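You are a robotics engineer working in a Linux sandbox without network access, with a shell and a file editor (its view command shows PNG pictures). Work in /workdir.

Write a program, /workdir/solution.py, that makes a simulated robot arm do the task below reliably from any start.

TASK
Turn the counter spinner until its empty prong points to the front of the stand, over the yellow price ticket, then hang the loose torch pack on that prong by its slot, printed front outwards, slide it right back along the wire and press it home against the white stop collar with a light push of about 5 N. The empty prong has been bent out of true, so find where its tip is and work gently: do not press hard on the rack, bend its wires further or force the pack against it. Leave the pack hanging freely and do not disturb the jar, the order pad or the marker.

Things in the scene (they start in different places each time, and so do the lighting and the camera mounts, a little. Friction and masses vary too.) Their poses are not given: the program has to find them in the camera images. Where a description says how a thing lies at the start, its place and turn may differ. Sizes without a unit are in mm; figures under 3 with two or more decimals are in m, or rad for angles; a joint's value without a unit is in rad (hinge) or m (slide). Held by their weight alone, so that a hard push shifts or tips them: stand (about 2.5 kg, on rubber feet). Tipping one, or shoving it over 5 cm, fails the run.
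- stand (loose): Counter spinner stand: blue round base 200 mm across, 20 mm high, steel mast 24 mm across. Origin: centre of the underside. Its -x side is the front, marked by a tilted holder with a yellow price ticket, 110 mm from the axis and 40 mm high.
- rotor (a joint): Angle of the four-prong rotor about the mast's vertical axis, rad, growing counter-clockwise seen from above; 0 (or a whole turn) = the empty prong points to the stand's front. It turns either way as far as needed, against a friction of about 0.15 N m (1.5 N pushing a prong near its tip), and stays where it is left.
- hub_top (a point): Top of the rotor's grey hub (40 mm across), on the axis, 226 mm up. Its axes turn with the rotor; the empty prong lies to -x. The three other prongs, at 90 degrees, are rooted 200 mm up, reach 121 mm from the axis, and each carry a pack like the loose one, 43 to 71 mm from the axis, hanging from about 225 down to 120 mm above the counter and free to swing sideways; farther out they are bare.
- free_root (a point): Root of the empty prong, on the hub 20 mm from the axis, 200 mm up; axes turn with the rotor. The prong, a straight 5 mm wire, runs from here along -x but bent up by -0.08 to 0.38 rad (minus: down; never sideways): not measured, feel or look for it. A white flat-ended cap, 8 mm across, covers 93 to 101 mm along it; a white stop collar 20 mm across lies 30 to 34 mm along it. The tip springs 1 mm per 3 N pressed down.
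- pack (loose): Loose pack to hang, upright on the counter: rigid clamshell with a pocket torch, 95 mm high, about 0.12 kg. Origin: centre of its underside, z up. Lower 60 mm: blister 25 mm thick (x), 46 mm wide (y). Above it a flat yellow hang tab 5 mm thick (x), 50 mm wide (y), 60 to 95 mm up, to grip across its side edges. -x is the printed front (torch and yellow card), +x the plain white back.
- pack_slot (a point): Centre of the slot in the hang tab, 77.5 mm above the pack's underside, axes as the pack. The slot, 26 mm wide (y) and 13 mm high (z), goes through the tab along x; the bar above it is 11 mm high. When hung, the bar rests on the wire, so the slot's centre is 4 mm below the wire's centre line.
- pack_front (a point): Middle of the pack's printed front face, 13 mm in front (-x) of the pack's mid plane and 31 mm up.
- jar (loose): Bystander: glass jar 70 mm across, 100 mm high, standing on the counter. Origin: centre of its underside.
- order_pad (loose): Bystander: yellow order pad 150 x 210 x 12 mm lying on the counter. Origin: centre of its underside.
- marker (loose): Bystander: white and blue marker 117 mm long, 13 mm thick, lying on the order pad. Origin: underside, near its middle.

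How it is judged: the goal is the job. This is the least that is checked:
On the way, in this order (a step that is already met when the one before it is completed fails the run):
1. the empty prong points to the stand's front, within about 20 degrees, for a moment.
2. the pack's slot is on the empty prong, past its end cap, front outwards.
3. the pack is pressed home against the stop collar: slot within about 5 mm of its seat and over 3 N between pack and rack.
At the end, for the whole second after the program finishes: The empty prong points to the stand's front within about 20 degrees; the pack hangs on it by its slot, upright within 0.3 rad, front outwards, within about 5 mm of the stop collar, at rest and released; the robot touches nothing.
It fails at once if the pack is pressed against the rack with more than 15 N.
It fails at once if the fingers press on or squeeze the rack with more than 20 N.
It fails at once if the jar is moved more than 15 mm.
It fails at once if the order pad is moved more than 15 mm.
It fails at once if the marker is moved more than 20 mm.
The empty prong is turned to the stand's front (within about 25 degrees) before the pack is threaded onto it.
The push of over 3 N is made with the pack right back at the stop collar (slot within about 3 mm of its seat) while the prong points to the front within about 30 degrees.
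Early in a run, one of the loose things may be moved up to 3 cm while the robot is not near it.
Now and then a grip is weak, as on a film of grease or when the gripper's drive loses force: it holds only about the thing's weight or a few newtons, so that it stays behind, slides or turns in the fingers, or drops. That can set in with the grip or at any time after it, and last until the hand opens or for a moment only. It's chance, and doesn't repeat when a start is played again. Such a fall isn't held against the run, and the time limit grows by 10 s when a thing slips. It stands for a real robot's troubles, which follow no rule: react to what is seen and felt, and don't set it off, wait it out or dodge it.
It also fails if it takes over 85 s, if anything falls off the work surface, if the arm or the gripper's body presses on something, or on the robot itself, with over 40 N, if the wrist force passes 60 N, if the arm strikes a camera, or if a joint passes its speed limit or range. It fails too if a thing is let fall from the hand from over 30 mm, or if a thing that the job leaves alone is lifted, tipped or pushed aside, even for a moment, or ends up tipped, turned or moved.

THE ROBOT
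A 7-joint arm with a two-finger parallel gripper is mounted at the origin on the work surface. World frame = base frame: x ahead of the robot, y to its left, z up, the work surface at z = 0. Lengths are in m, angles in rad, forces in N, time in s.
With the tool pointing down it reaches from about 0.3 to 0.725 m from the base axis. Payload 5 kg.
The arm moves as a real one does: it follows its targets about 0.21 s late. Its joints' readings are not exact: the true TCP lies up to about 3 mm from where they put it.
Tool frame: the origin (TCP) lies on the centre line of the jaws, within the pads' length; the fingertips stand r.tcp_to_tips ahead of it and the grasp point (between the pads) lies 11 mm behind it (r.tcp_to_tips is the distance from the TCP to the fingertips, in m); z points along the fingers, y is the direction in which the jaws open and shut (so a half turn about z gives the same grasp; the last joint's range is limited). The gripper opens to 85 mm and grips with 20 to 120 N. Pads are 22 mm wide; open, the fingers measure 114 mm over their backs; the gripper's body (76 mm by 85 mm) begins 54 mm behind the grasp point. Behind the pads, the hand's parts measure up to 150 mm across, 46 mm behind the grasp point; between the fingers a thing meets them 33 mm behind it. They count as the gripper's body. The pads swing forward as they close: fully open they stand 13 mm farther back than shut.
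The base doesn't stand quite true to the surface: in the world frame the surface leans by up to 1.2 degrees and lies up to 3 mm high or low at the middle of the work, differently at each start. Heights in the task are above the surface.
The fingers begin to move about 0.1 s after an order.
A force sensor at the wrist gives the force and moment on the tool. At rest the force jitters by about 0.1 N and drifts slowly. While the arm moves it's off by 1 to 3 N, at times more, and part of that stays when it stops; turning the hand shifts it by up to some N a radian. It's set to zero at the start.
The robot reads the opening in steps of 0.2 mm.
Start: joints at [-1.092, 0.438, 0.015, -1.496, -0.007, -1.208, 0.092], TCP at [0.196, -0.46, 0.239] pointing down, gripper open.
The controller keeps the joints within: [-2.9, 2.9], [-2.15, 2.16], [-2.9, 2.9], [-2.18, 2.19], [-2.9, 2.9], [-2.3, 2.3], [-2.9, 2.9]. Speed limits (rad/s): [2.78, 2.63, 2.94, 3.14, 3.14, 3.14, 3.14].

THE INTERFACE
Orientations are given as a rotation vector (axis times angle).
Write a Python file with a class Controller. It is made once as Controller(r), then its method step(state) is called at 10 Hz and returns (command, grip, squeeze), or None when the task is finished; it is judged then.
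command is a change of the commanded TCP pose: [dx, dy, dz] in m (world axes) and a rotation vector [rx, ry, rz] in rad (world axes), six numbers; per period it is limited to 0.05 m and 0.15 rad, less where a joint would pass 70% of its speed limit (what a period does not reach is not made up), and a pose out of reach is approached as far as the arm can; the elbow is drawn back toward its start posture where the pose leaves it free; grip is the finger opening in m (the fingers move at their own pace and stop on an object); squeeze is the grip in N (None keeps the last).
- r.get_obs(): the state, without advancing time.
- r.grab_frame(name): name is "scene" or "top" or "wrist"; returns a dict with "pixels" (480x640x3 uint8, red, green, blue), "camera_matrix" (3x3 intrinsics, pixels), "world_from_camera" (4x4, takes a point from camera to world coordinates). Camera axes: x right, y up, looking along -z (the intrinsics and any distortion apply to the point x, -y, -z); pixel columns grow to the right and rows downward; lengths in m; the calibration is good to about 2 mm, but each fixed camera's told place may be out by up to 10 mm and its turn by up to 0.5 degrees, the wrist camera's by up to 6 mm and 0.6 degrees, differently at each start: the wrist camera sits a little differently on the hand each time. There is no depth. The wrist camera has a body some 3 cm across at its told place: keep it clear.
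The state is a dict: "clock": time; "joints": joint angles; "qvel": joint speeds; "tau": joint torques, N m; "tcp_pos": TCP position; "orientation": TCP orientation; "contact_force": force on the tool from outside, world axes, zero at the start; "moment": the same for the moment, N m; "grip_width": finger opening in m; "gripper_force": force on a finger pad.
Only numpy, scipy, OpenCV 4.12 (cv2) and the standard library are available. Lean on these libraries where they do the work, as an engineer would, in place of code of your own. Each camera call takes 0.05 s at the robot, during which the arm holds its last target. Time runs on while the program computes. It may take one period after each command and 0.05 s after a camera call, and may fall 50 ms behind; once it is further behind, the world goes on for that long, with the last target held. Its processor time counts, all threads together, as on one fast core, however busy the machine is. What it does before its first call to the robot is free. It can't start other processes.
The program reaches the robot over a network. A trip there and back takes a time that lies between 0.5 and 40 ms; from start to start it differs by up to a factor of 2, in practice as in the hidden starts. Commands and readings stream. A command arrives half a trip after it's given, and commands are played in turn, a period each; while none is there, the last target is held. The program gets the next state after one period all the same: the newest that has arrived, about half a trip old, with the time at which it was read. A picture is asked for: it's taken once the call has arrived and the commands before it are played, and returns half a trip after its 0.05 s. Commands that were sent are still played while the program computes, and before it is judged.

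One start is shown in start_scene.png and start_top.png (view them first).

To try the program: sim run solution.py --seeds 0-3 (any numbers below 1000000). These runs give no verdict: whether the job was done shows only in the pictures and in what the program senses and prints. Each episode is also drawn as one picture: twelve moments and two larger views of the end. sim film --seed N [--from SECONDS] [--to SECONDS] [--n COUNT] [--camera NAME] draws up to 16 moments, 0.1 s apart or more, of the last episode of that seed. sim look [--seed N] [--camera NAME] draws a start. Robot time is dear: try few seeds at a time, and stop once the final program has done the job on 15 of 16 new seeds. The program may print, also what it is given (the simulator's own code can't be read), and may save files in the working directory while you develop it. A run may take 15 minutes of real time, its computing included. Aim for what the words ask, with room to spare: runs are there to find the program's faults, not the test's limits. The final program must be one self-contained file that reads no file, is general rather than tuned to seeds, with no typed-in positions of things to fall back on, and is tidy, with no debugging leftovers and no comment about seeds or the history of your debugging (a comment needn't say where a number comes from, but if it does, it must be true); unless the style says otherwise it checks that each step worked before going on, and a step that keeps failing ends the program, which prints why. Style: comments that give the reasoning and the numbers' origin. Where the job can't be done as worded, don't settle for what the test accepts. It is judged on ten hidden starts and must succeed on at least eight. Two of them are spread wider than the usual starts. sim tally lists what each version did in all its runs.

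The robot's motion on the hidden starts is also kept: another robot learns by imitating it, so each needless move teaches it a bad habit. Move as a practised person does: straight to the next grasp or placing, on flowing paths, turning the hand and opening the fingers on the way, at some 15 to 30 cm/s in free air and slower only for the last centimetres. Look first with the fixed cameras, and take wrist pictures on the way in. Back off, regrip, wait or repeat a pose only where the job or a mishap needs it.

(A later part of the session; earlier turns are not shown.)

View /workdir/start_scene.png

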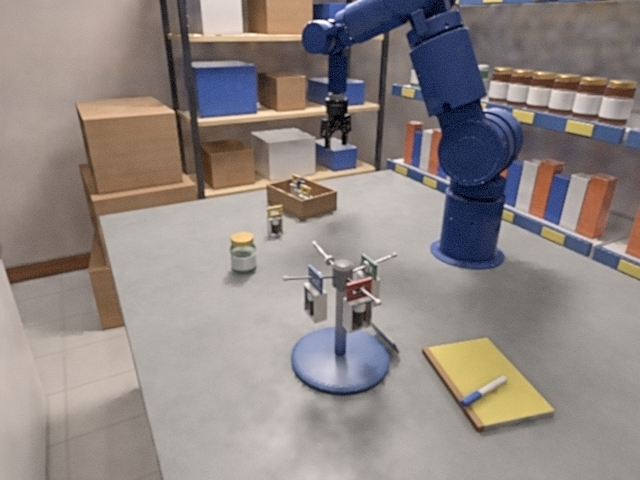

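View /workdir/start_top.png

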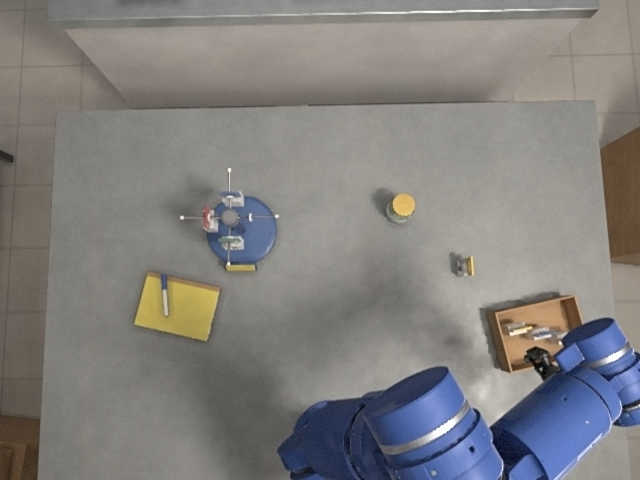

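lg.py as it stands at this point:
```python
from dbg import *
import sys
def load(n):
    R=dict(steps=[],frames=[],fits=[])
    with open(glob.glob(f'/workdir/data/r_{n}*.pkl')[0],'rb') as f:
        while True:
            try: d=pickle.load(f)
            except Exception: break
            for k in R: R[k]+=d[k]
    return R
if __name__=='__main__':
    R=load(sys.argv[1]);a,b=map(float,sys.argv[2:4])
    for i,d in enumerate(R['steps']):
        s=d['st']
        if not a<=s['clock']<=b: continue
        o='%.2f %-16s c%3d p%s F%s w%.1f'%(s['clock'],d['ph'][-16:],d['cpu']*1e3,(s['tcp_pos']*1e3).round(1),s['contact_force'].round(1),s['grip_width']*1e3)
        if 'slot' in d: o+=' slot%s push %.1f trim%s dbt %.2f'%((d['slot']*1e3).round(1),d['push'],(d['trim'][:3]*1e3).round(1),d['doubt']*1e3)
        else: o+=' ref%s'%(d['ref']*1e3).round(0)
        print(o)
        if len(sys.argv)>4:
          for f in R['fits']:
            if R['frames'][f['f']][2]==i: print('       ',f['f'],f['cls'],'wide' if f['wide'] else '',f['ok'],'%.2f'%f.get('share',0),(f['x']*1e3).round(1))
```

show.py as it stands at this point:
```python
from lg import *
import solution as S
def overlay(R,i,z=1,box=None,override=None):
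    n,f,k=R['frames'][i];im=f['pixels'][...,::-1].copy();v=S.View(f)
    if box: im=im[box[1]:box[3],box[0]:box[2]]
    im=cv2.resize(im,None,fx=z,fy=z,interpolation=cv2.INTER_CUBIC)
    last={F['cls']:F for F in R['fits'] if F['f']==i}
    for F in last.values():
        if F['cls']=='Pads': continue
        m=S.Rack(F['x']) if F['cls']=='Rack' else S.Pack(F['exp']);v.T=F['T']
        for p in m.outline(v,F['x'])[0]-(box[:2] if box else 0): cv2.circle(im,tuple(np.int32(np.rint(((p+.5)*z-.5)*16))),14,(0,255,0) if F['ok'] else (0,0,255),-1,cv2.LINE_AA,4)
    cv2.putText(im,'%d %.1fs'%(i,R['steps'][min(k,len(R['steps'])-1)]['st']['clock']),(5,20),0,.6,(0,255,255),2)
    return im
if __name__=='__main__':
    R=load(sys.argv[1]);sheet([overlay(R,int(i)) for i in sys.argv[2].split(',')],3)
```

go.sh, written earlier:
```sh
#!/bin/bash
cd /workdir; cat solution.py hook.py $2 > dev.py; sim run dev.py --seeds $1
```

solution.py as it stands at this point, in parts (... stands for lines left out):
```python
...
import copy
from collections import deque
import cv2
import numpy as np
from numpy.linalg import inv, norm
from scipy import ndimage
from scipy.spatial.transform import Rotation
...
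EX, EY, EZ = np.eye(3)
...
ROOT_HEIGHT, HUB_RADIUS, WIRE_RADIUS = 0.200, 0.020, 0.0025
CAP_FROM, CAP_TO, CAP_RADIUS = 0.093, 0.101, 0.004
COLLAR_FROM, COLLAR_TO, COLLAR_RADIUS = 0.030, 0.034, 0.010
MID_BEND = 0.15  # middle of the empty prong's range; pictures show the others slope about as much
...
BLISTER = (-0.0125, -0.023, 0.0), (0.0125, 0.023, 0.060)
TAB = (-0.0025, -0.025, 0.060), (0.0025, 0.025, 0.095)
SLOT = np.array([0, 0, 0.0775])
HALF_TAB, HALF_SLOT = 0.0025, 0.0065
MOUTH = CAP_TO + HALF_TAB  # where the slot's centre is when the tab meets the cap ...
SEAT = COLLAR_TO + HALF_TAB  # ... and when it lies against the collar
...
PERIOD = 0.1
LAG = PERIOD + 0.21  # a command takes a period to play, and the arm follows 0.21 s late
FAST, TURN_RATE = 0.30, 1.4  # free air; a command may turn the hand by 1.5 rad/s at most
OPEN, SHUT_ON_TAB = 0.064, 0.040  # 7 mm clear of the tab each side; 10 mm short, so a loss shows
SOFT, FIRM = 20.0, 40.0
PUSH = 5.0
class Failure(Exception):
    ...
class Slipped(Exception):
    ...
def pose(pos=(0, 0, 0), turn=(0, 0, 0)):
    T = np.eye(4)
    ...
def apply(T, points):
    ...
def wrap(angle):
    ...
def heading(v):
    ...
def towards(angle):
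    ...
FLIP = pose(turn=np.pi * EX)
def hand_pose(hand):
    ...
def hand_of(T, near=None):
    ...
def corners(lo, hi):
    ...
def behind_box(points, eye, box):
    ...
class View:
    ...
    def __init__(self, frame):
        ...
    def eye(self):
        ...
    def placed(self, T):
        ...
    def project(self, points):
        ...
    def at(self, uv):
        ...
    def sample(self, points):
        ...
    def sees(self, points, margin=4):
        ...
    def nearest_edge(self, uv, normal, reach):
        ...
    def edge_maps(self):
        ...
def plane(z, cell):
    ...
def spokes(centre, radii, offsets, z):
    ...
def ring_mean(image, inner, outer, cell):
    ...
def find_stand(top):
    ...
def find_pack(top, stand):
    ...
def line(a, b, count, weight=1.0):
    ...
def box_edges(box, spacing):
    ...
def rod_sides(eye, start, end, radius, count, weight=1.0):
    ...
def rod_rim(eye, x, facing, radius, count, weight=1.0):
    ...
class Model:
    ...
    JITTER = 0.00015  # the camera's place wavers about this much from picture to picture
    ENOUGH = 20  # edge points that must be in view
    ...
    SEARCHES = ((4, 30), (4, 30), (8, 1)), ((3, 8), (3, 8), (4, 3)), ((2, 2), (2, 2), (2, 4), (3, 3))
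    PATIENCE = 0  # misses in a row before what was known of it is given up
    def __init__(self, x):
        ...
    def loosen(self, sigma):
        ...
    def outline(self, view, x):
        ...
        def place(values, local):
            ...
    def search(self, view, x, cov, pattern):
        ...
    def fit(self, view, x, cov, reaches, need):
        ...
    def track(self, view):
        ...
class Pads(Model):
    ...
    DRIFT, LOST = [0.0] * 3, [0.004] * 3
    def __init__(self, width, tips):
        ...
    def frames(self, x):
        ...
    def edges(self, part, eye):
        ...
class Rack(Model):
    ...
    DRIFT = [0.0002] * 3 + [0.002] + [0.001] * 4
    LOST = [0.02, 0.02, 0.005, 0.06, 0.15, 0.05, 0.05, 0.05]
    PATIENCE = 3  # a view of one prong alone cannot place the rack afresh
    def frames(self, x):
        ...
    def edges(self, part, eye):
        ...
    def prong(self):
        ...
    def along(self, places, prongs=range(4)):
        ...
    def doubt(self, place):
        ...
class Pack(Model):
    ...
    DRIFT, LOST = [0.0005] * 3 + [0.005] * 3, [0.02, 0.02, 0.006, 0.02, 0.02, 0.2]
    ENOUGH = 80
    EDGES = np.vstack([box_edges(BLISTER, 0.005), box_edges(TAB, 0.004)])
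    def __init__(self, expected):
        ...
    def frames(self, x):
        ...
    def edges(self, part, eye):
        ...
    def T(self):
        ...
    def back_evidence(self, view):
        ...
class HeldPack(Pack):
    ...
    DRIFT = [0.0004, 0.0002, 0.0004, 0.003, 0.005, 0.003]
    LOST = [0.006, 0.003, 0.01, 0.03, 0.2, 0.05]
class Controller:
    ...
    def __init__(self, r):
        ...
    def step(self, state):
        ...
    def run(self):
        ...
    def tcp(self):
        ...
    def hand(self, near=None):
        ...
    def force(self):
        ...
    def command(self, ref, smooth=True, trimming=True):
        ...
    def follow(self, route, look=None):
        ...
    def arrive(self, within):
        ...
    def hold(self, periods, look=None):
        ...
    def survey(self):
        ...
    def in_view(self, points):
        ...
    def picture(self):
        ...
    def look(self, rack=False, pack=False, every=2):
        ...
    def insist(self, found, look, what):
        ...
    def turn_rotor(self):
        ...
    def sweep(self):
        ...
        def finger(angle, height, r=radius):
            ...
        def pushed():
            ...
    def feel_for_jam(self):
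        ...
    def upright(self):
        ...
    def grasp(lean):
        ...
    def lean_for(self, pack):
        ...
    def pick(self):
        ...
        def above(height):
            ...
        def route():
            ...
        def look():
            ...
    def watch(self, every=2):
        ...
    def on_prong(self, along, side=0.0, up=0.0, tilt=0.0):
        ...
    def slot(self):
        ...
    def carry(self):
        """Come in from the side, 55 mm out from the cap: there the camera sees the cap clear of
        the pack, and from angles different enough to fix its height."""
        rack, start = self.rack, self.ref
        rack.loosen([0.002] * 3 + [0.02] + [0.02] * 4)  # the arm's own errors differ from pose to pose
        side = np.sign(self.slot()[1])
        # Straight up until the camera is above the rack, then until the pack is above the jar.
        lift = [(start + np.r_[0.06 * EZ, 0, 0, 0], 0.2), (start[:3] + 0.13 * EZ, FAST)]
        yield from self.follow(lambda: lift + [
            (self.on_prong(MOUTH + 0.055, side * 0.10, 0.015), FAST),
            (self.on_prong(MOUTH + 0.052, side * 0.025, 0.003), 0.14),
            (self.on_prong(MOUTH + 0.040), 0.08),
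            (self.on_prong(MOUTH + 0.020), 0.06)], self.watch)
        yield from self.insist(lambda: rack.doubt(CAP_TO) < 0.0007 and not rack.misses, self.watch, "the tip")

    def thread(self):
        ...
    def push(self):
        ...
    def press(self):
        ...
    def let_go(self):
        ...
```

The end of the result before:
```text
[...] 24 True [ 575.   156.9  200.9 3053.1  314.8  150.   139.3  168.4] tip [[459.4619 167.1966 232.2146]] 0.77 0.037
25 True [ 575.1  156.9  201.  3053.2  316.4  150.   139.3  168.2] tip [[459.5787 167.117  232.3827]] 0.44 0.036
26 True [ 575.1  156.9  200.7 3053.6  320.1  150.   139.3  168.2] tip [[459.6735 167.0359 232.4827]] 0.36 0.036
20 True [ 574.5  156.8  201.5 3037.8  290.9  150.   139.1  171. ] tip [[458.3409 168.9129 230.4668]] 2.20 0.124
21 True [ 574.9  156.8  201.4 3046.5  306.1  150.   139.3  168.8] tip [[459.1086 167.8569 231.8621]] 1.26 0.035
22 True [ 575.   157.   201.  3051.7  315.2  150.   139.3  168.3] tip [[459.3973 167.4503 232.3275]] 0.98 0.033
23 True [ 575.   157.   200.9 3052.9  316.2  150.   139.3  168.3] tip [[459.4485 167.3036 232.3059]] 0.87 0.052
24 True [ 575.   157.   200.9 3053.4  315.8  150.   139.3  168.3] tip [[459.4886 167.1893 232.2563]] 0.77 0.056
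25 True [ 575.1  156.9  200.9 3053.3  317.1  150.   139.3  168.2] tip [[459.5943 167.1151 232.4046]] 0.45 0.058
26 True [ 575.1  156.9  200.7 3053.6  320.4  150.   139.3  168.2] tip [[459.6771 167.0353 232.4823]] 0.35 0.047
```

```bash
cd /workdir; sed -i 's/doubt(CAP_TO) < 0.0007/doubt(CAP_TO) < 0.001/' solution.py; rm data/r_*; ./go.sh 2,7; python3 lg.py 580 9.4 30 | cut -c1-170
```

```text
seed 2: ran (24.08 s, 0.74 s of it while the program computed)
  peaks (forces smoothed over 0.04 s; joint_speed as a share of its limit): {'wrist_N': 35.7, 'joint_speed': 0.38}
  printed:
    475_016
    The pack hangs against the collar.
      sweep@0.0 insist@6.8 pick@6.9 carry@11.2 thread@14.9 press@19.0 let_go@20.3 end@22.8
    bend 0.255 rotor err 0.0 back 3.71 end slot [-1.6 -1.6 -3.3] tilt 0.07 maxpush 7.9
seed 7: ran (23.84 s, 0.45 s of it while the program computed)
  peaks (forces smoothed over 0.04 s; joint_speed as a share of its limit): {'wrist_N': 47.78, 'joint_speed': 0.36}
  printed:
    580_154
    The pack hangs against the collar.
      sweep@0.0 insist@6.3 pick@6.5 carry@10.5 insist@14.0 thread@14.6 press@18.3 let_go@20.0 end@22.5
    bend 0.324 rotor err 1.3 back -0.95 end slot [-1.9 -1.1 -2.1] tilt 0.11 maxpush 8.3
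seed 2 drawn, picture: /workdir/pics/film_19_2.png
seed 7 drawn, picture: /workdir/pics/film_19_7.png
2 run
9.42 pick/follow      c  7 p[ 635.5 -148.2  135.9] F[-1.1  0.2 -0.7] w64.0 ref[ 634. -147.   79.  932.  -17.    2.]
9.52 pick/follow      c 39 p[ 635.8 -148.8  122.4] F[-0.8 -0.3  0.1] w64.0 ref[ 634. -147.   71.  932.  -17.    2.]
9.68 pick/follow      c 16 p[ 634.8 -149.5  102.1] F[-0.9  0.3 -0.3] w64.0 ref[ 634. -147.   64.  932.  -17.    2.]
9.78 pick/arrive      c  7 p[ 635.2 -148.5   92.7] F[-0.8  0.  -0.4] w64.0 ref[ 634. -147.   64.  932.  -17.    2.]
9.88 pick/arrive      c  1 p[ 635.9 -148.1   84.6] F[-0.3  0.2  0.1] w64.0 ref[ 634. -147.   64.  932.  -17.    2.]
9.97 pick/arrive      c  1 p[ 635.7 -148.7   76.9] F[-0.6 -0.  -0.3] w64.0 ref[ 634. -147.   64.  932.  -17.    2.]
10.07 pick/arrive      c  1 p[ 635.2 -148.6   70.4] F[-1.   0.1 -0.5] w64.0 ref[ 634. -147.   64.  932.  -17.    2.]
10.18 pick             c  1 p[ 634.9 -148.1   65.8] F[-0.8 -0.1 -0.5] w64.0 slot[-154.8  292.9  -76.5] push 0.5 trim[ 0.4  0.5 -2. ] dbt 0.78
10.28 pick             c  0 p[ 634.8 -147.6   63.6] F[-0.7  0.1 -0.3] w64.0 slot[-155.4  292.4  -78.6] push 0.5 trim[ 0.4  0.5 -2. ] dbt 0.78
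10.38 pick             c  0 p[ 634.7 -147.3   63.1] F[-0.8 -0.1 -0. ] w53.3 slot[-155.4  292.1  -79.1] push 0.7 trim[ 0.4  0.5 -2. ] dbt 0.78
10.47 carry/follow     c 97 p[ 634.3 -147.3   63.2] F[ 0.4 -0.4  5.7] w49.7 slot[-154.7  293.3  -77.5] push 1.6 trim[ 0.4  0.5 -1.7] dbt 2.93
10.64 carry/follow     c 13 p[ 633.8 -147.    63.3] F[ 1.2 -0.8 10.7] w49.2 slot[-154.2  293.2  -77.6] push 2.5 trim[ 0.5  0.5 -1. ] dbt 2.93
10.74 carry/follow     c  9 p[ 633.6 -146.8   63.3] F[-0.4 -1.5  7.4] w49.2 slot[-154.   293.   -77.6] push 2.8 trim[ 0.6  0.4 -0.3] dbt 2.93
10.84 carry/follow     c 14 p[ 631.4 -145.8   64.8] F[-1.4  0.3 -1.7] w49.2 slot[-151.3  292.3  -77. ] push 0.7 trim[0.8 0.3 0.3] dbt 2.93
10.94 carry/follow     c 33 p[ 631.1 -146.    75.3] F[-0.7 -0.1 -2.4] w49.2 slot[-147.6  292.4  -67.2] push -0.2 trim[0.9 0.3 0.5] dbt 2.93
11.11 carry/follow     c 13 p[ 635.7 -147.3  106.9] F[-0.3  0.3 -1.6] w49.2 slot[-140.8  293.1  -36. ] push -0.3 trim[0.9 0.3 0.6] dbt 2.93
11.21 carry/follow     c 11 p[ 635.2 -147.1  123.2] F[-1.6 -0.1 -1.2] w49.2 slot[-134.7  292.9  -20.9] push 1.1 trim[0.9 0.3 0.7] dbt 2.93
11.31 carry/follow     c 11 p[ 633.7 -146.2  141.9] F[-0.9 -1.  -1.1] w49.2 slot[-126.8  292.    -3.8] push 0.3 trim[0.9 0.3 0.7] dbt 2.93
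11.41 carry/follow     c 54 p[ 630.4 -142.6  162.6] F[-0.8 -0.4 -1.4] w49.2 slot[-116.2  288.7   14.3] push 0.2 trim[0.9 0.3 0.7] dbt 2.93
11.57 carry/follow     c 12 p[ 618.3 -130.   190. ] F[-1.3 -0.2 -1.5] w49.2 slot[-94.  277.5  35.3] push 0.7 trim[0.9 0.3 0.8] dbt 2.93
11.67 carry/follow     c 10 p[ 610.7 -119.4  202.1] F[-0.  -0.5 -0.3] w49.2 slot[-81.6 267.9  43.5] push -0.2 trim[0.8 0.3 0.8] dbt 2.93
11.77 carry/follow     c 15 p[ 594.6 -104.2  209. ] F[-0.5 -1.2 -1.9] w49.2 slot[-62.5 254.7  43.8] push -0.4 trim[0.7 0.3 0.8] dbt 2.93
11.87 carry/follow     c 60 p[574.3 -85.8 215.2] F[-1.2  0.1 -1.2] w49.2 slot[-39.6 238.9  41.8] push 0.7 trim[0.7 0.3 0.8] dbt 2.93
12.03 carry/follow     c 11 p[543.2 -54.9 225.6] F[-1.1  1.1 -1.3] w49.2 slot[ -3.8 212.2  39.6] push 0.7 trim[0.6 0.3 0.8] dbt 2.93
12.13 carry/follow     c  8 p[528.1 -40.2 229.7] F[-0.1  0.5 -0.5] w49.2 slot[ 13.2 199.5  37.6] push 0.0 trim[0.6 0.4 0.8] dbt 2.93
12.23 carry/follow     c  8 p[509.6 -23.3 233.3] F[ 0.2  0.5 -0.9] w49.2 slot[ 33.5 185.2  33.9] push -0.4 trim[0.5 0.4 0.8] dbt 2.93
12.33 carry/follow     c 35 p[489.2  -4.3 238.1] F[-0.2  0.7 -1.2] w49.2 slot[ 56.1 169.   30.6] push -0.1 trim[0.5 0.4 0.8] dbt 2.93
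12.50 carry/follow     c 10 p[457.5  26.4 247.1] F[-1.6  0.5 -0.9] w49.2 slot[ 91.8 142.8  26.8] push 1.2 trim[0.4 0.4 0.8] dbt 2.93
12.60 carry/follow     c  9 p[443.3  40.7 250.9] F[ 0.1 -0.5 -1.9] w49.2 slot[107.9 130.5  24.8] push -0.8 trim[0.3 0.4 0.8] dbt 2.93
12.70 carry/follow     c 11 p[428.9  56.3 253.8] F[-1.1 -0.  -0.8] w49.2 slot[124.  117.1  21.9] push 0.8 trim[0.2 0.4 0.8] dbt 2.93
12.80 carry/follow     c 36 p[417.1  72.6 256.3] F[-0.7  0.1 -0.8] w49.2 slot[137.5 102.6  19.4] push 0.3 trim[-0.   0.5  0.7] dbt 2.93
12.96 carry/follow     c  8 p[407.6  92.9 258. ] F[-1.   0.9 -0.5] w49.2 slot[149.3  83.7  16.8] push 0.8 trim[-0.3  0.6  0.7] dbt 2.93
13.06 carry/follow     c143 p[405.4 102.3 257.7] F[-0.4 -0.7 -0.6] w49.2 slot[152.3  74.7  15.4] push 0.1 trim[-0.5  1.   0.5] dbt 2.94
13.22 carry/follow     c  8 p[401.8 123.5 255.6] F[-1.   0.4 -1.3] w49.2 slot[157.4  54.3  11.2] push 0.5 trim[-0.5  1.2  0.3] dbt 2.94
13.32 carry/follow     c108 p[402.3 133.8 253.2] F[-0.1 -0.3 -1.6] w49.2 slot[158.3  43.5  11. ] push -0.5 trim[-0.5  1.4  0.1] dbt 2.08
13.49 carry/follow     c  9 p[405.4 148.9 248.6] F[ 0.   0.2 -1.2] w49.2 slot[155.4  28.1   7.1] push -0.4 trim[-0.4  1.6 -0. ] dbt 2.08
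13.59 carry/follow     c 66 p[406.7 155.8 246.5] F[-0.3 -0.1 -1.7] w49.2 slot[154.2  21.2   6.4] push -0.3 trim[-0.3  1.7 -0.2] dbt 1.52
13.75 carry/follow     c 12 p[410.  166.2 243.9] F[-0.1  0.1 -1.1] w49.2 slot[151.4  10.5   4.5] push -0.3 trim[-0.   1.7 -0.3] dbt 1.52
13.85 carry/follow     c 69 p[412.6 170.2 241.9] F[-0.5  0.3 -1.2] w49.2 slot[148.8   6.2   3.9] push 0.1 trim[ 0.4  1.7 -0.5] dbt 1.22
14.02 arry/insist/hold c  5 p[420.1 174.4 237.8] F[-0.1  0.2 -1.3] w49.2 slot[140.9   1.1   2.4] push -0.3 trim[ 0.4  1.7 -0.5] dbt 1.22
14.12 arry/insist/hold c 60 p[423.4 176.  235.7] F[-0.6  0.2 -1. ] w49.2 slot[137.3  -0.9   2. ] push 0.2 trim[ 0.4  1.7 -0.5] dbt 1.01
14.28 arry/insist/hold c  1 p[429.3 177.8 232.7] F[-0.3  0.6 -0.9] w49.2 slot[131.1  -3.4   1. ] push 0.1 trim[ 0.4  1.7 -0.5] dbt 1.01
14.38 arry/insist/hold c 91 p[431.9 176.9 231.4] F[-0.2  0.3 -1.4] w49.2 slot[128.1  -2.8   0.9] push -0.2 trim[ 0.4  1.7 -0.5] dbt 0.46
14.55 thread/follow    c  4 p[435.2 175.2 230.3] F[-0.1  0.2 -1.2] w49.2 slot[124.5  -1.6   0.9] push -0.2 trim[ 0.4  1.4 -0.5] dbt 0.46
14.65 thread/follow    c 62 p[435.9 175.  230. ] F[-0.5  0.2 -1.3] w49.2 slot[123.7  -1.4   1.1] push 0.1 trim[ 0.4  1.1 -0.6] dbt 0.39
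14.82 thread/follow    c  3 p[436.6 174.8 229.8] F[-0.3  0.1 -1.1] w49.2 slot[122.9  -1.4   1.2] push -0.1 trim[ 0.4  0.9 -0.6] dbt 0.39
14.92 thread/follow    c 67 p[437.3 174.6 229.7] F[-0.3  0.2 -0.7] w49.2 slot[122.2  -1.2   1.4] push 0.1 trim[ 0.3  0.7 -0.7] dbt 0.39
15.08 thread/follow    c  4 p[439.6 174.  228.5] F[-0.1  0.2 -0.7] w49.2 slot[119.6  -1.    1.1] push -0.1 trim[ 0.3  0.5 -0.7] dbt 0.39
15.18 thread/follow    c104 p[441.  173.5 227.6] F[-0.3  0.2 -1.2] w49.2 slot[118.   -0.7   0.9] push -0.1 trim[ 0.2  0.5 -0.7] dbt 0.26
15.35 thread           c  5 p[444.4 173.  226.3] F[-0.4 -0.1 -0.9] w49.2 slot[114.3  -0.5   0.7] push 0.1 trim[ 0.2  0.4 -0.7] dbt 0.26
15.45 thread           c  3 p[446.1 172.6 225.4] F[-0.4  0.5 -1.2] w49.2 slot[112.4  -0.3   0.4] push 0.1 trim[ 0.3  0.3 -0.7] dbt 0.26
15.55 thread           c  4 p[448.1 172.2 224.7] F[-0.5  0.1 -0.9] w49.2 slot[110.3  -0.2   0.3] push 0.2 trim[ 0.3  0.3 -0.7] dbt 0.26
15.65 thread           c  6 p[449.8 172.  223.9] F[-0.4 -0.1 -1. ] w49.2 slot[108.5  -0.1   0.2] push -0.0 trim[ 0.3  0.3 -0.7] dbt 0.26
15.75 thread           c  3 p[450.9 171.8 223.3] F[-0.2  0.1 -1.2] w49.2 slot[107.2  -0.1   0. ] push -0.3 trim[ 0.3  0.3 -0.6] dbt 0.26
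15.85 thread           c  3 p[451.7 171.6 223.1] F[-0.4  0.5 -1. ] w49.2 slot[106.4   0.    0. ] push 0.0 trim[ 0.2  0.3 -0.6] dbt 0.26
15.95 thread           c  3 p[452.6 171.5 222.9] F[-0.5  0.2 -0.9] w49.2 slot[105.5  -0.    0.1] push 0.1 trim[ 0.2  0.3 -0.6] dbt 0.26
16.05 thread           c  4 p[453.4 171.5 222.6] F[-0.5  0.  -0.8] w49.2 slot[104.6  -0.1   0.1] push 0.1 trim[ 0.1  0.3 -0.6] dbt 0.26
16.15 thread           c  3 p[454.3 171.4 222.2] F[-0.4  0.4 -0.9] w49.2 slot[103.7  -0.1   0. ] push 0.0 trim[ 0.   0.3 -0.6] dbt 0.26
16.25 thread           c  3 p[455.2 171.4 221.9] F[-0.5  0.3 -1.3] w49.2 slot[102.8  -0.2  -0. ] push -0.0 trim[-0.1  0.3 -0.6] dbt 0.26
16.35 thread/follow    c 67 p[456.  171.4 221.6] F[-0.4  0.  -1.3] w49.2 slot[101.8  -0.3  -0.1] push -0.2 trim[-0.2  0.2 -0.5] dbt 0.32
16.52 thread/follow    c  7 p[456.8 171.4 221.2] F[-0.3  0.2 -1. ] w49.2 slot[100.9  -0.5  -0.2] push -0.1 trim[-0.4  0.2 -0.5] dbt 0.32
16.62 thread/follow    c  7 p[457.3 171.3 221.2] F[-0.5  0.1 -1.2] w49.2 slot[100.5  -0.5  -0. ] push -0.0 trim[-0.5  0.1 -0.4] dbt 0.32
16.72 thread/follow    c 71 p[458.6 171.4 221. ] F[-0.3  0.3 -1. ] w49.2 slot[99.2 -0.7  0.1] push -0.1 trim[-0.8  0.  -0.3] dbt 0.36
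16.88 thread/follow    c  7 p[461.  170.9 220.1] F[-0.1  0.1 -1.1] w49.2 slot[96.6 -0.5  0. ] push -0.4 trim[-0.9 -0.  -0.3] dbt 0.36
16.98 thread/follow    c  7 p[462.5 170.2 219.4] F[-0.5  0.  -1.1] w49.2 slot[94.8 -0.  -0.1] push 0.0 trim[-0.8 -0.  -0.4] dbt 0.36
17.08 thread/follow    c 67 p[465.6 169.6 218.5] F[-0.2  0.4 -1.1] w49.2 slot[91.5  0.1  0.2] push -0.2 trim[-0.8  0.  -0.4] dbt 0.38
17.25 thread/follow    c  6 p[472.1 169.  215.8] F[ 0.1  0.1 -0.8] w49.2 slot[84.4  0.  -0.3] push -0.4 trim[-0.7  0.  -0.4] dbt 0.38
17.35 thread/follow    c  8 p[475.1 168.2 214.3] F[-0.4  0.3 -1. ] w49.2 slot[80.9  0.4 -0.8] push 0.0 trim[-0.4  0.1 -0.4] dbt 0.38
17.45 thread/follow    c 93 p[479.8 167.6 213.1] F[-0.4 -0.1 -1.1] w49.2 slot[76.   0.4 -0.5] push -0.1 trim[-0.4  0.1 -0.5] dbt 0.33
17.62 thread/follow    c  8 p[488.2 167.1 209.7] F[ 0.   0.3 -1. ] w49.2 slot[66.9 -0.1 -1. ] push -0.4 trim[-0.2  0.1 -0.5] dbt 0.33
17.72 thread/follow    c  9 p[491.7 166.3 207.9] F[-0.5  0.1 -1.3] w49.2 slot[62.9  0.3 -1.6] push -0.1 trim[ 0.   0.1 -0.5] dbt 0.33
17.82 thread/follow    c126 p[496.5 165.7 206.6] F[-0.2  0.1 -1.4] w49.2 slot[57.9  0.3 -1.3] push -0.3 trim[ 0.1  0.2 -0.6] dbt 0.36
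17.98 thread/arrive    c  7 p[504.3 165.2 203.3] F[ 0.1 -0.  -0.7] w49.2 slot[49.4 -0.2 -2. ] push -0.4 trim[ 0.2  0.2 -0.6] dbt 0.36
18.08 thread/arrive    c  2 p[506.8 164.6 201.6] F[-0.3  0.2 -1.2] w49.2 slot[46.4  0.1 -2.8] push -0.2 trim[ 0.4  0.2 -0.6] dbt 0.36
18.18 thread/arrive    c  2 p[509.6 164.1 200.8] F[-0.2  0.1 -1.1] w49.2 slot[43.5  0.2 -2.6] push -0.2 trim[ 0.5  0.2 -0.6] dbt 0.36
18.28 press            c  4 p[511.8 164.1 200.1] F[-0.2  0.2 -1. ] w49.2 slot[41.2  0.  -2.6] push -0.0 trim[ 0.5  0.2 -0.6] dbt 0.36
18.38 press            c  6 p[512.9 164.  199.5] F[-0.3  0.2 -0.7] w49.2 slot[39.9 -0.  -2.9] push 0.2 trim[ 0.5  0.2 -0.6] dbt 0.36
18.48 press            c  5 p[513.5 163.8 199.2] F[-0.4  0.2 -0.7] w49.2 slot[39.3  0.1 -2.9] push 0.3 trim[ 0.5  0.2 -0.6] dbt 0.36
18.58 press            c  4 p[514.  163.8 199.2] F[-0.5  0.1 -0.9] w49.2 slot[38.8  0.1 -2.7] push 0.3 trim[ 0.5  0.2 -0.6] dbt 0.36
18.68 press            c  2 p[514.4 163.8 199.2] F[-0.5  0.2 -1. ] w49.2 slot[38.5  0.1 -2.7] push 0.3 trim[ 0.5  0.2 -0.6] dbt 0.36
18.78 press            c  2 p[514.7 163.7 199. ] F[-0.4  0.1 -1. ] w49.2 slot[38.1  0.  -2.7] push 0.2 trim[ 0.5  0.2 -0.6] dbt 0.36
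18.88 press            c  2 p[514.9 163.7 198.8] F[-0.3  0.3 -0.9] w49.2 slot[37.8  0.  -2.8] push 0.2 trim[ 0.5  0.2 -0.6] dbt 0.36
18.98 press            c  2 p[515.2 163.6 198.7] F[-0.3  0.  -0.9] w49.2 slot[37.5  0.1 -2.8] push 0.1 trim[ 0.5  0.2 -0.6] dbt 0.36
19.08 press            c  2 p[515.5 163.6 198.6] F[-0.2 -0.1 -1. ] w49.2 slot[37.2  0.1 -2.8] push 0.0 trim[ 0.5  0.2 -0.6] dbt 0.36
19.18 press            c  3 p[515.8 163.6 198.5] F[-0.1 -0.1 -1.1] w49.2 slot[36.9  0.1 -2.8] push -0.1 trim[ 0.5  0.2 -0.6] dbt 0.36
19.28 press            c  3 p[516.  163.5 198.4] F[-0.2  0.1 -0.9] w49.2 slot[36.6  0.1 -2.8] push 0.1 trim[ 0.5  0.2 -0.6] dbt 0.36
19.38 press            c  7 p[516.3 163.5 198.3] F[-0.2  0.1 -0.9] w49.2 slot[36.3  0.1 -2.8] push 0.1 trim[ 0.5  0.2 -0.6] dbt 0.36
19.48 press            c  4 p[516.5 163.5 198.2] F[-1.5  0.4  0. ] w49.2 slot[36.2  0.1 -2.9] push 1.7 trim[ 0.5  0.2 -0.6] dbt 0.36
19.58 press            c  5 p[516.5 163.5 198.2] F[-3.2  0.5  1.3] w49.2 slot[36.1  0.1 -2.9] push 3.7 trim[ 0.5  0.2 -0.6] dbt 0.36
19.68 press            c  3 p[516.6 163.5 198.1] F[-5.4  0.8  2.7] w49.2 slot[36.   0.  -2.9] push 6.2 trim[ 0.5  0.2 -0.6] dbt 0.36
19.78 press            c  3 p[516.6 163.5 198.1] F[-6.7  0.9  3.7] w49.2 slot[36.  0. -3.] push 7.7 trim[ 0.5  0.2 -0.6] dbt 0.36
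19.88 press            c  3 p[516.6 163.5 198.1] F[-7.2  1.   3.9] w49.2 slot[35.9  0.  -3. ] push 8.3 trim[ 0.5  0.2 -0.6] dbt 0.36
19.98 let_go/follow    c  4 p[516.6 163.6 198.1] F[-7.8  0.7  4.3] w49.2 slot[35.9 -0.  -3. ] push 8.9 trim[ 0.6  0.2 -0.6] dbt 0.36
20.08 let_go/follow    c  3 p[516.7 163.6 198.1] F[-8.3  0.5  4.6] w49.2 slot[35.9 -0.  -3. ] push 9.5 trim[ 0.6  0.2 -0.6] dbt 0.36
20.18 let_go/hold      c  2 p[516.4 163.9 196.6] F[-11.7  -1.   25.7] w49.2 slot[35.7 -0.3 -4.5] push 19.2 trim[ 0.6  0.2 -0.6] dbt 0.36
20.28 let_go/hold      c  1 p[516.1 164.5 194.2] F[-10.6  -2.1  49.7] w49.2 slot[35.6 -0.8 -6.8] push 25.7 trim[ 0.6  0.2 -0.6] dbt 0.36
20.38 let_go/hold      c  4 p[517.1 164.1 194.6] F[-7.7  0.9 33.6] w49.2 slot[35.3 -0.5 -6.2] push 18.2 trim[ 0.6  0.2 -0.6] dbt 0.36
20.48 let_go/hold      c  0 p[518.2 163.8 195.5] F[-0.7  0.2 19.5] w49.2 slot[35.1 -0.5 -5.1] push 7.0 trim[ 0.6  0.2 -0.6] dbt 0.36
20.58 let_go/hold      c  0 p[518.4 163.7 196.5] F[ 4.3 -0.3  8.2] w49.2 slot[35.7 -0.3 -4.1] push -1.3 trim[ 0.6  0.2 -0.6] dbt 0.36
20.68 let_go/hold      c  2 p[517.6 163.8 197.3] F[ 2.4 -0.9  6.1] w49.2 ref[ 517.  163.  198. -119.  109.   -3.]
20.78 let_go/hold      c  1 p[517.7 164.  196.9] F[ 1.  -1.3 10.2] w49.2 ref[ 517.  163.  198. -119.  109.   -3.]
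20.88 let_go/hold      c  0 p[517.9 164.2 195.7] F[-0.4  0.4 -0.1] w59.9 ref[ 517.  163.  198. -119.  109.   -3.]
20.98 let_go/hold      c  0 p[517.8 163.5 195. ] F[-0.4  0.2 -0.1] w64.0 ref[ 517.  163.  198. -119.  109.   -3.]
21.08 let_go/follow    c652 p[517.7 162.7 196.1] F[-0.4  0.  -0.2] w64.0 ref[ 517.  163.  213. -119.  109.   -3.]
21.36 let_go/follow    c  1 p[518.  163.1 198.2] F[-0.5  0.1 -0.1] w64.0 ref[ 517.  163.  228. -119.  109.   -3.]
21.46 let_go/follow    c 42 p[518.1 163.1 198.8] F[-0.5  0.1  0. ] w64.0 ref[ 517.  163.  243. -119.  109.   -3.]
21.62 let_go/follow    c  1 p[516.7 162.2 204. ] F[-0.5  0.1 -1. ] w64.0 ref[ 517.  163.  258. -119.  109.   -3.]
21.73 let_go/hold      c 28 p[516.9 162.3 211.1] F[-0.1 -0.4 -0.8] w64.0 ref[ 517.  163.  258. -119.  109.   -3.]
21.89 let_go/hold      c  0 p[518.3 161.8 229. ] F[-0.  -0.5  0.9] w64.0 ref[ 517.  163.  258. -119.  109.   -3.]
21.99 let_go/hold      c 25 p[517.6 163.  237.9] F[-0.5  0.4  0.3] w64.0 ref[ 517.  163.  258. -119.  109.   -3.]
22.16 let_go/hold      c  0 p[517.4 165.7 250.3] F[-0.5  0.3  0.2] w64.0 ref[ 517.  163.  258. -119.  109.   -3.]
22.26 let_go/hold      c 39 p[517.3 164.9 254.6] F[-0.4 -0.1  0.2] w64.0 ref[ 517.  163.  258. -119.  109.   -3.]
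22.43 let_go/hold      c  0 p[517.3 164.  257.9] F[-0.  -0.1  0.2] w64.0 ref[ 517.  163.  258. -119.  109.   -3.]
22.52                  c  0 p[517.1 164.1 258.4] F[-0.4  0.1  0. ] w64.0 ref[ 517.  163.  258. -119.  109.   -3.]
```

```bash
cd /workdir; export OPENBLAS_NUM_THREADS=1; python3 -c "
from show import *
ims=[]
for n in('580','475'):
    R=load(n);N=len(R['frames']);ims+=[overlay(R,i) for i in(N-6,N-5,N-1)]
sheet(ims,3)"; python3 lg.py 475 10.8 11.8| cut -c1-170;python3 lg.py 475 18.5 22| cut -c1-170
```

View /workdir/pics/a.png

```text
10.88 pick             c  1 p[ 461.8 -220.    60.3] F[-0.5 -0.5 -0.2] w64.0 slot[ -98.6  228.5 -103.2] push 0.3 trim[-0.  -0.2 -2.4] dbt 0.85
10.98 pick             c  0 p[ 461.5 -220.2   57.9] F[-0.  -0.3  0.1] w64.0 slot[ -99.   228.8 -105.6] push -0.0 trim[-0.  -0.2 -2.4] dbt 0.85
11.08 pick             c  1 p[ 460.9 -220.3   56.7] F[-0.1 -0.4  0.2] w52.1 slot[ -98.8  229.  -107. ] push 0.1 trim[-0.  -0.2 -2.4] dbt 0.85
11.18 carry/follow     c118 p[ 460.8 -220.7   56.4] F[-5.5  6.9 37.6] w49.7 slot[ -98.4  228.7 -103.1] push 16.5 trim[ 0.2 -0.1 -1.7] dbt 2.95
11.35 carry/follow     c  9 p[ 460.8 -220.4   56.7] F[-0.4 -0.3 -1.3] w49.2 slot[ -98.2  228.5 -102.7] push 0.0 trim[ 0.3  0.  -0.7] dbt 2.95
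11.45 carry/follow     c 10 p[ 461.4 -220.6   58.6] F[-0.6 -0.1 -1.8] w49.2 slot[ -98.3  228.5 -100.8] push 0.1 trim[0.3 0.1 0. ] dbt 2.95
11.55 carry/follow     c  9 p[ 460.5 -220.1   65.3] F[-0.2 -0.3 -1.7] w49.2 slot[-95.6 228.2 -94.6] push -0.3 trim[0.4 0.1 0.2] dbt 2.95
11.65 carry/follow     c 98 p[ 458.3 -219.    76.8] F[-0.5 -0.4 -2.4] w49.2 slot[-90.5 227.8 -84.3] push -0.3 trim[0.5 0.1 0.2] dbt 2.95
18.61 thread/arrive    c  4 p[399.   26.8 194.1] F[ 0.1  0.  -1.6] w49.2 slot[48.9  2.5 -1.7] push -0.2 trim[ 0.3 -0.1 -0.6] dbt 0.37
18.71 thread/arrive    c  1 p[401.5  25.9 192.9] F[-0.1  0.2 -1.4] w49.2 slot[46.1  2.9 -2.2] push 0.1 trim[ 0.5  0.3 -0.6] dbt 0.37
18.81 thread/arrive    c  2 p[404.2  25.2 192.2] F[ 0.2  0.1 -1.2] w49.2 slot[43.2  2.9 -2.2] push -0.1 trim[ 0.6  0.8 -0.6] dbt 0.37
18.91 thread/arrive    c  1 p[406.5  25.8 191.4] F[ 0.3  0.2 -1.6] w49.2 slot[41.   1.8 -2.4] push -0.3 trim[ 0.7  1.2 -0.7] dbt 0.37
19.01 press            c  2 p[407.8  26.9 190.7] F[-0.1  0.4 -1.7] w49.2 slot[39.8  0.5 -2.8] push 0.1 trim[ 0.7  1.2 -0.7] dbt 0.37
19.11 press            c  2 p[408.4  27.2 190.5] F[ 0.   0.2 -1.5] w49.2 slot[39.2  0.1 -3. ] push 0.1 trim[ 0.7  1.2 -0.7] dbt 0.37
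19.21 press            c  3 p[408.9  27.2 190.4] F[-0.1  0.3 -1.4] w49.2 slot[38.8 -0.1 -2.9] push 0.2 trim[ 0.7  1.2 -0.7] dbt 0.37
19.31 press            c  2 p[409.3  27.2 190.4] F[ 0.   0.2 -1.4] w49.2 slot[38.4 -0.2 -2.8] push 0.1 trim[ 0.7  1.2 -0.7] dbt 0.37
19.41 press            c  3 p[409.7  27.3 190.2] F[-0.   0.1 -1.6] w49.2 slot[38.  -0.3 -2.9] push 0.0 trim[ 0.7  1.2 -0.7] dbt 0.37
19.51 press            c  2 p[410.1  27.4 190.1] F[ 0.1  0.2 -1.6] w49.2 slot[37.6 -0.5 -2.9] push -0.0 trim[ 0.7  1.2 -0.7] dbt 0.37
19.61 press            c  2 p[410.4  27.5 189.9] F[-0.1  0.1 -1.4] w49.2 slot[37.3 -0.7 -3. ] push 0.2 trim[ 0.7  1.2 -0.7] dbt 0.37
19.71 press            c  2 p[410.7  28.1 189.8] F[-0.4 -0.1 -1.3] w49.2 slot[37.1 -1.3 -3.1] push 0.5 trim[ 0.7  1.2 -0.7] dbt 0.37
19.81 press            c  2 p[410.8  28.6 189.7] F[-1.2  0.5 -1. ] w49.2 slot[37.1 -1.8 -3.1] push 1.4 trim[ 0.7  1.2 -0.7] dbt 0.37
19.91 press            c  2 p[410.7  27.8 189.8] F[-2.9  1.5 -1.1] w49.2 slot[37.  -1.  -3.1] push 3.2 trim[ 0.7  1.2 -0.7] dbt 0.37
20.01 press            c  3 p[410.7  27.6 189.7] F[-4.   1.6  0.2] w49.2 slot[36.9 -0.8 -3.1] push 4.6 trim[ 0.7  1.2 -0.7] dbt 0.37
20.11 press            c  3 p[410.8  27.6 189.6] F[-6.9  2.   2.1] w49.2 slot[36.8 -0.9 -3.2] push 7.9 trim[ 0.7  1.2 -0.7] dbt 0.37
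20.21 press            c  2 p[410.7  27.5 189.6] F[-5.6  1.8  0.8] w49.2 slot[36.9 -0.8 -3.2] push 6.3 trim[ 0.7  1.2 -0.7] dbt 0.37
20.31 let_go/follow    c  3 p[410.7  27.5 189.6] F[-6.1  2.2  1.1] w49.2 slot[36.9 -0.8 -3.2] push 6.9 trim[ 0.7  1.  -0.7] dbt 0.37
20.41 let_go/follow    c  2 p[410.7  27.4 189.6] F[-4.9  2.1 -0.2] w49.2 slot[36.9 -0.7 -3.2] push 5.4 trim[ 0.6  0.9 -0.6] dbt 0.37
20.51 let_go/hold      c  1 p[410.9  27.5 189.3] F[-9.8  1.9  3.7] w49.2 slot[36.7 -0.9 -3.5] push 11.0 trim[ 0.6  0.9 -0.6] dbt 0.37
20.61 let_go/hold      c  0 p[410.5  27.8 186.9] F[-6.   0.9 16.4] w49.2 slot[36.7 -1.1 -5.9] push 10.4 trim[ 0.6  0.9 -0.6] dbt 0.37
20.71 let_go/hold      c  0 p[411.3  28.4 186.7] F[-1.4 -2.  11.5] w49.2 slot[36.6 -1.7 -6. ] push 4.2 trim[ 0.6  0.9 -0.6] dbt 0.37
20.81 let_go/hold      c  0 p[412.1  28.3 187.5] F[ 1.4 -1.   2.9] w49.2 slot[36.5 -1.9 -5.2] push -0.4 trim[ 0.6  0.9 -0.6] dbt 0.37
20.91 let_go/hold      c  0 p[411.7  28.9 188.3] F[ 0.3 -0.   0.6] w49.2 slot[37.7 -2.3 -4.7] push 0.3 trim[ 0.6  0.9 -0.6] dbt 0.37
21.01 let_go/hold      c  0 p[411.9  28.7 188.7] F[ 0.2  0.5 -0.9] w49.2 ref[ 412.   26.  190. -234.   91.    2.]
21.11 let_go/hold      c  0 p[412.3  28.3 188.8] F[-0.2  0.6 -1.7] w49.2 ref[ 412.   26.  190. -234.   91.    2.]
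21.21 let_go/hold      c  0 p[412.7  27.6 188.8] F[-0.2  0.2  0.2] w61.0 ref[ 412.   26.  190. -234.   91.    2.]
21.31 let_go/hold      c  0 p[412.8  27.1 188.9] F[-0.   0.4 -0.1] w64.0 ref[ 412.   26.  190. -234.   91.    2.]
21.41 let_go/follow    c177 p[412.8  26.9 189.2] F[ 0.1  0.1 -0.2] w64.0 ref[ 412.   26.  205. -234.   91.    2.]
21.62 let_go/follow    c  1 p[412.8  26.8 189.6] F[-0.   0.2 -0.1] w64.0 ref[ 412.   26.  220. -234.   91.    2.]
21.72 let_go/follow    c116 p[413.   26.8 190.2] F[-0.3 -0.   0.2] w64.0 ref[ 412.   26.  235. -234.   91.    2.]
21.88 let_go/follow    c  1 p[410.8  26.5 195.8] F[ 0.1 -0.7  0.1] w64.0 ref[ 412.   26.  250. -234.   91.    2.]
21.98 let_go/hold      c 69 p[411.4  26.7 202.9] F[ 0.2 -0.3 -0.5] w64.0 ref[ 412.   26.  250. -234.   91.    2.]
```

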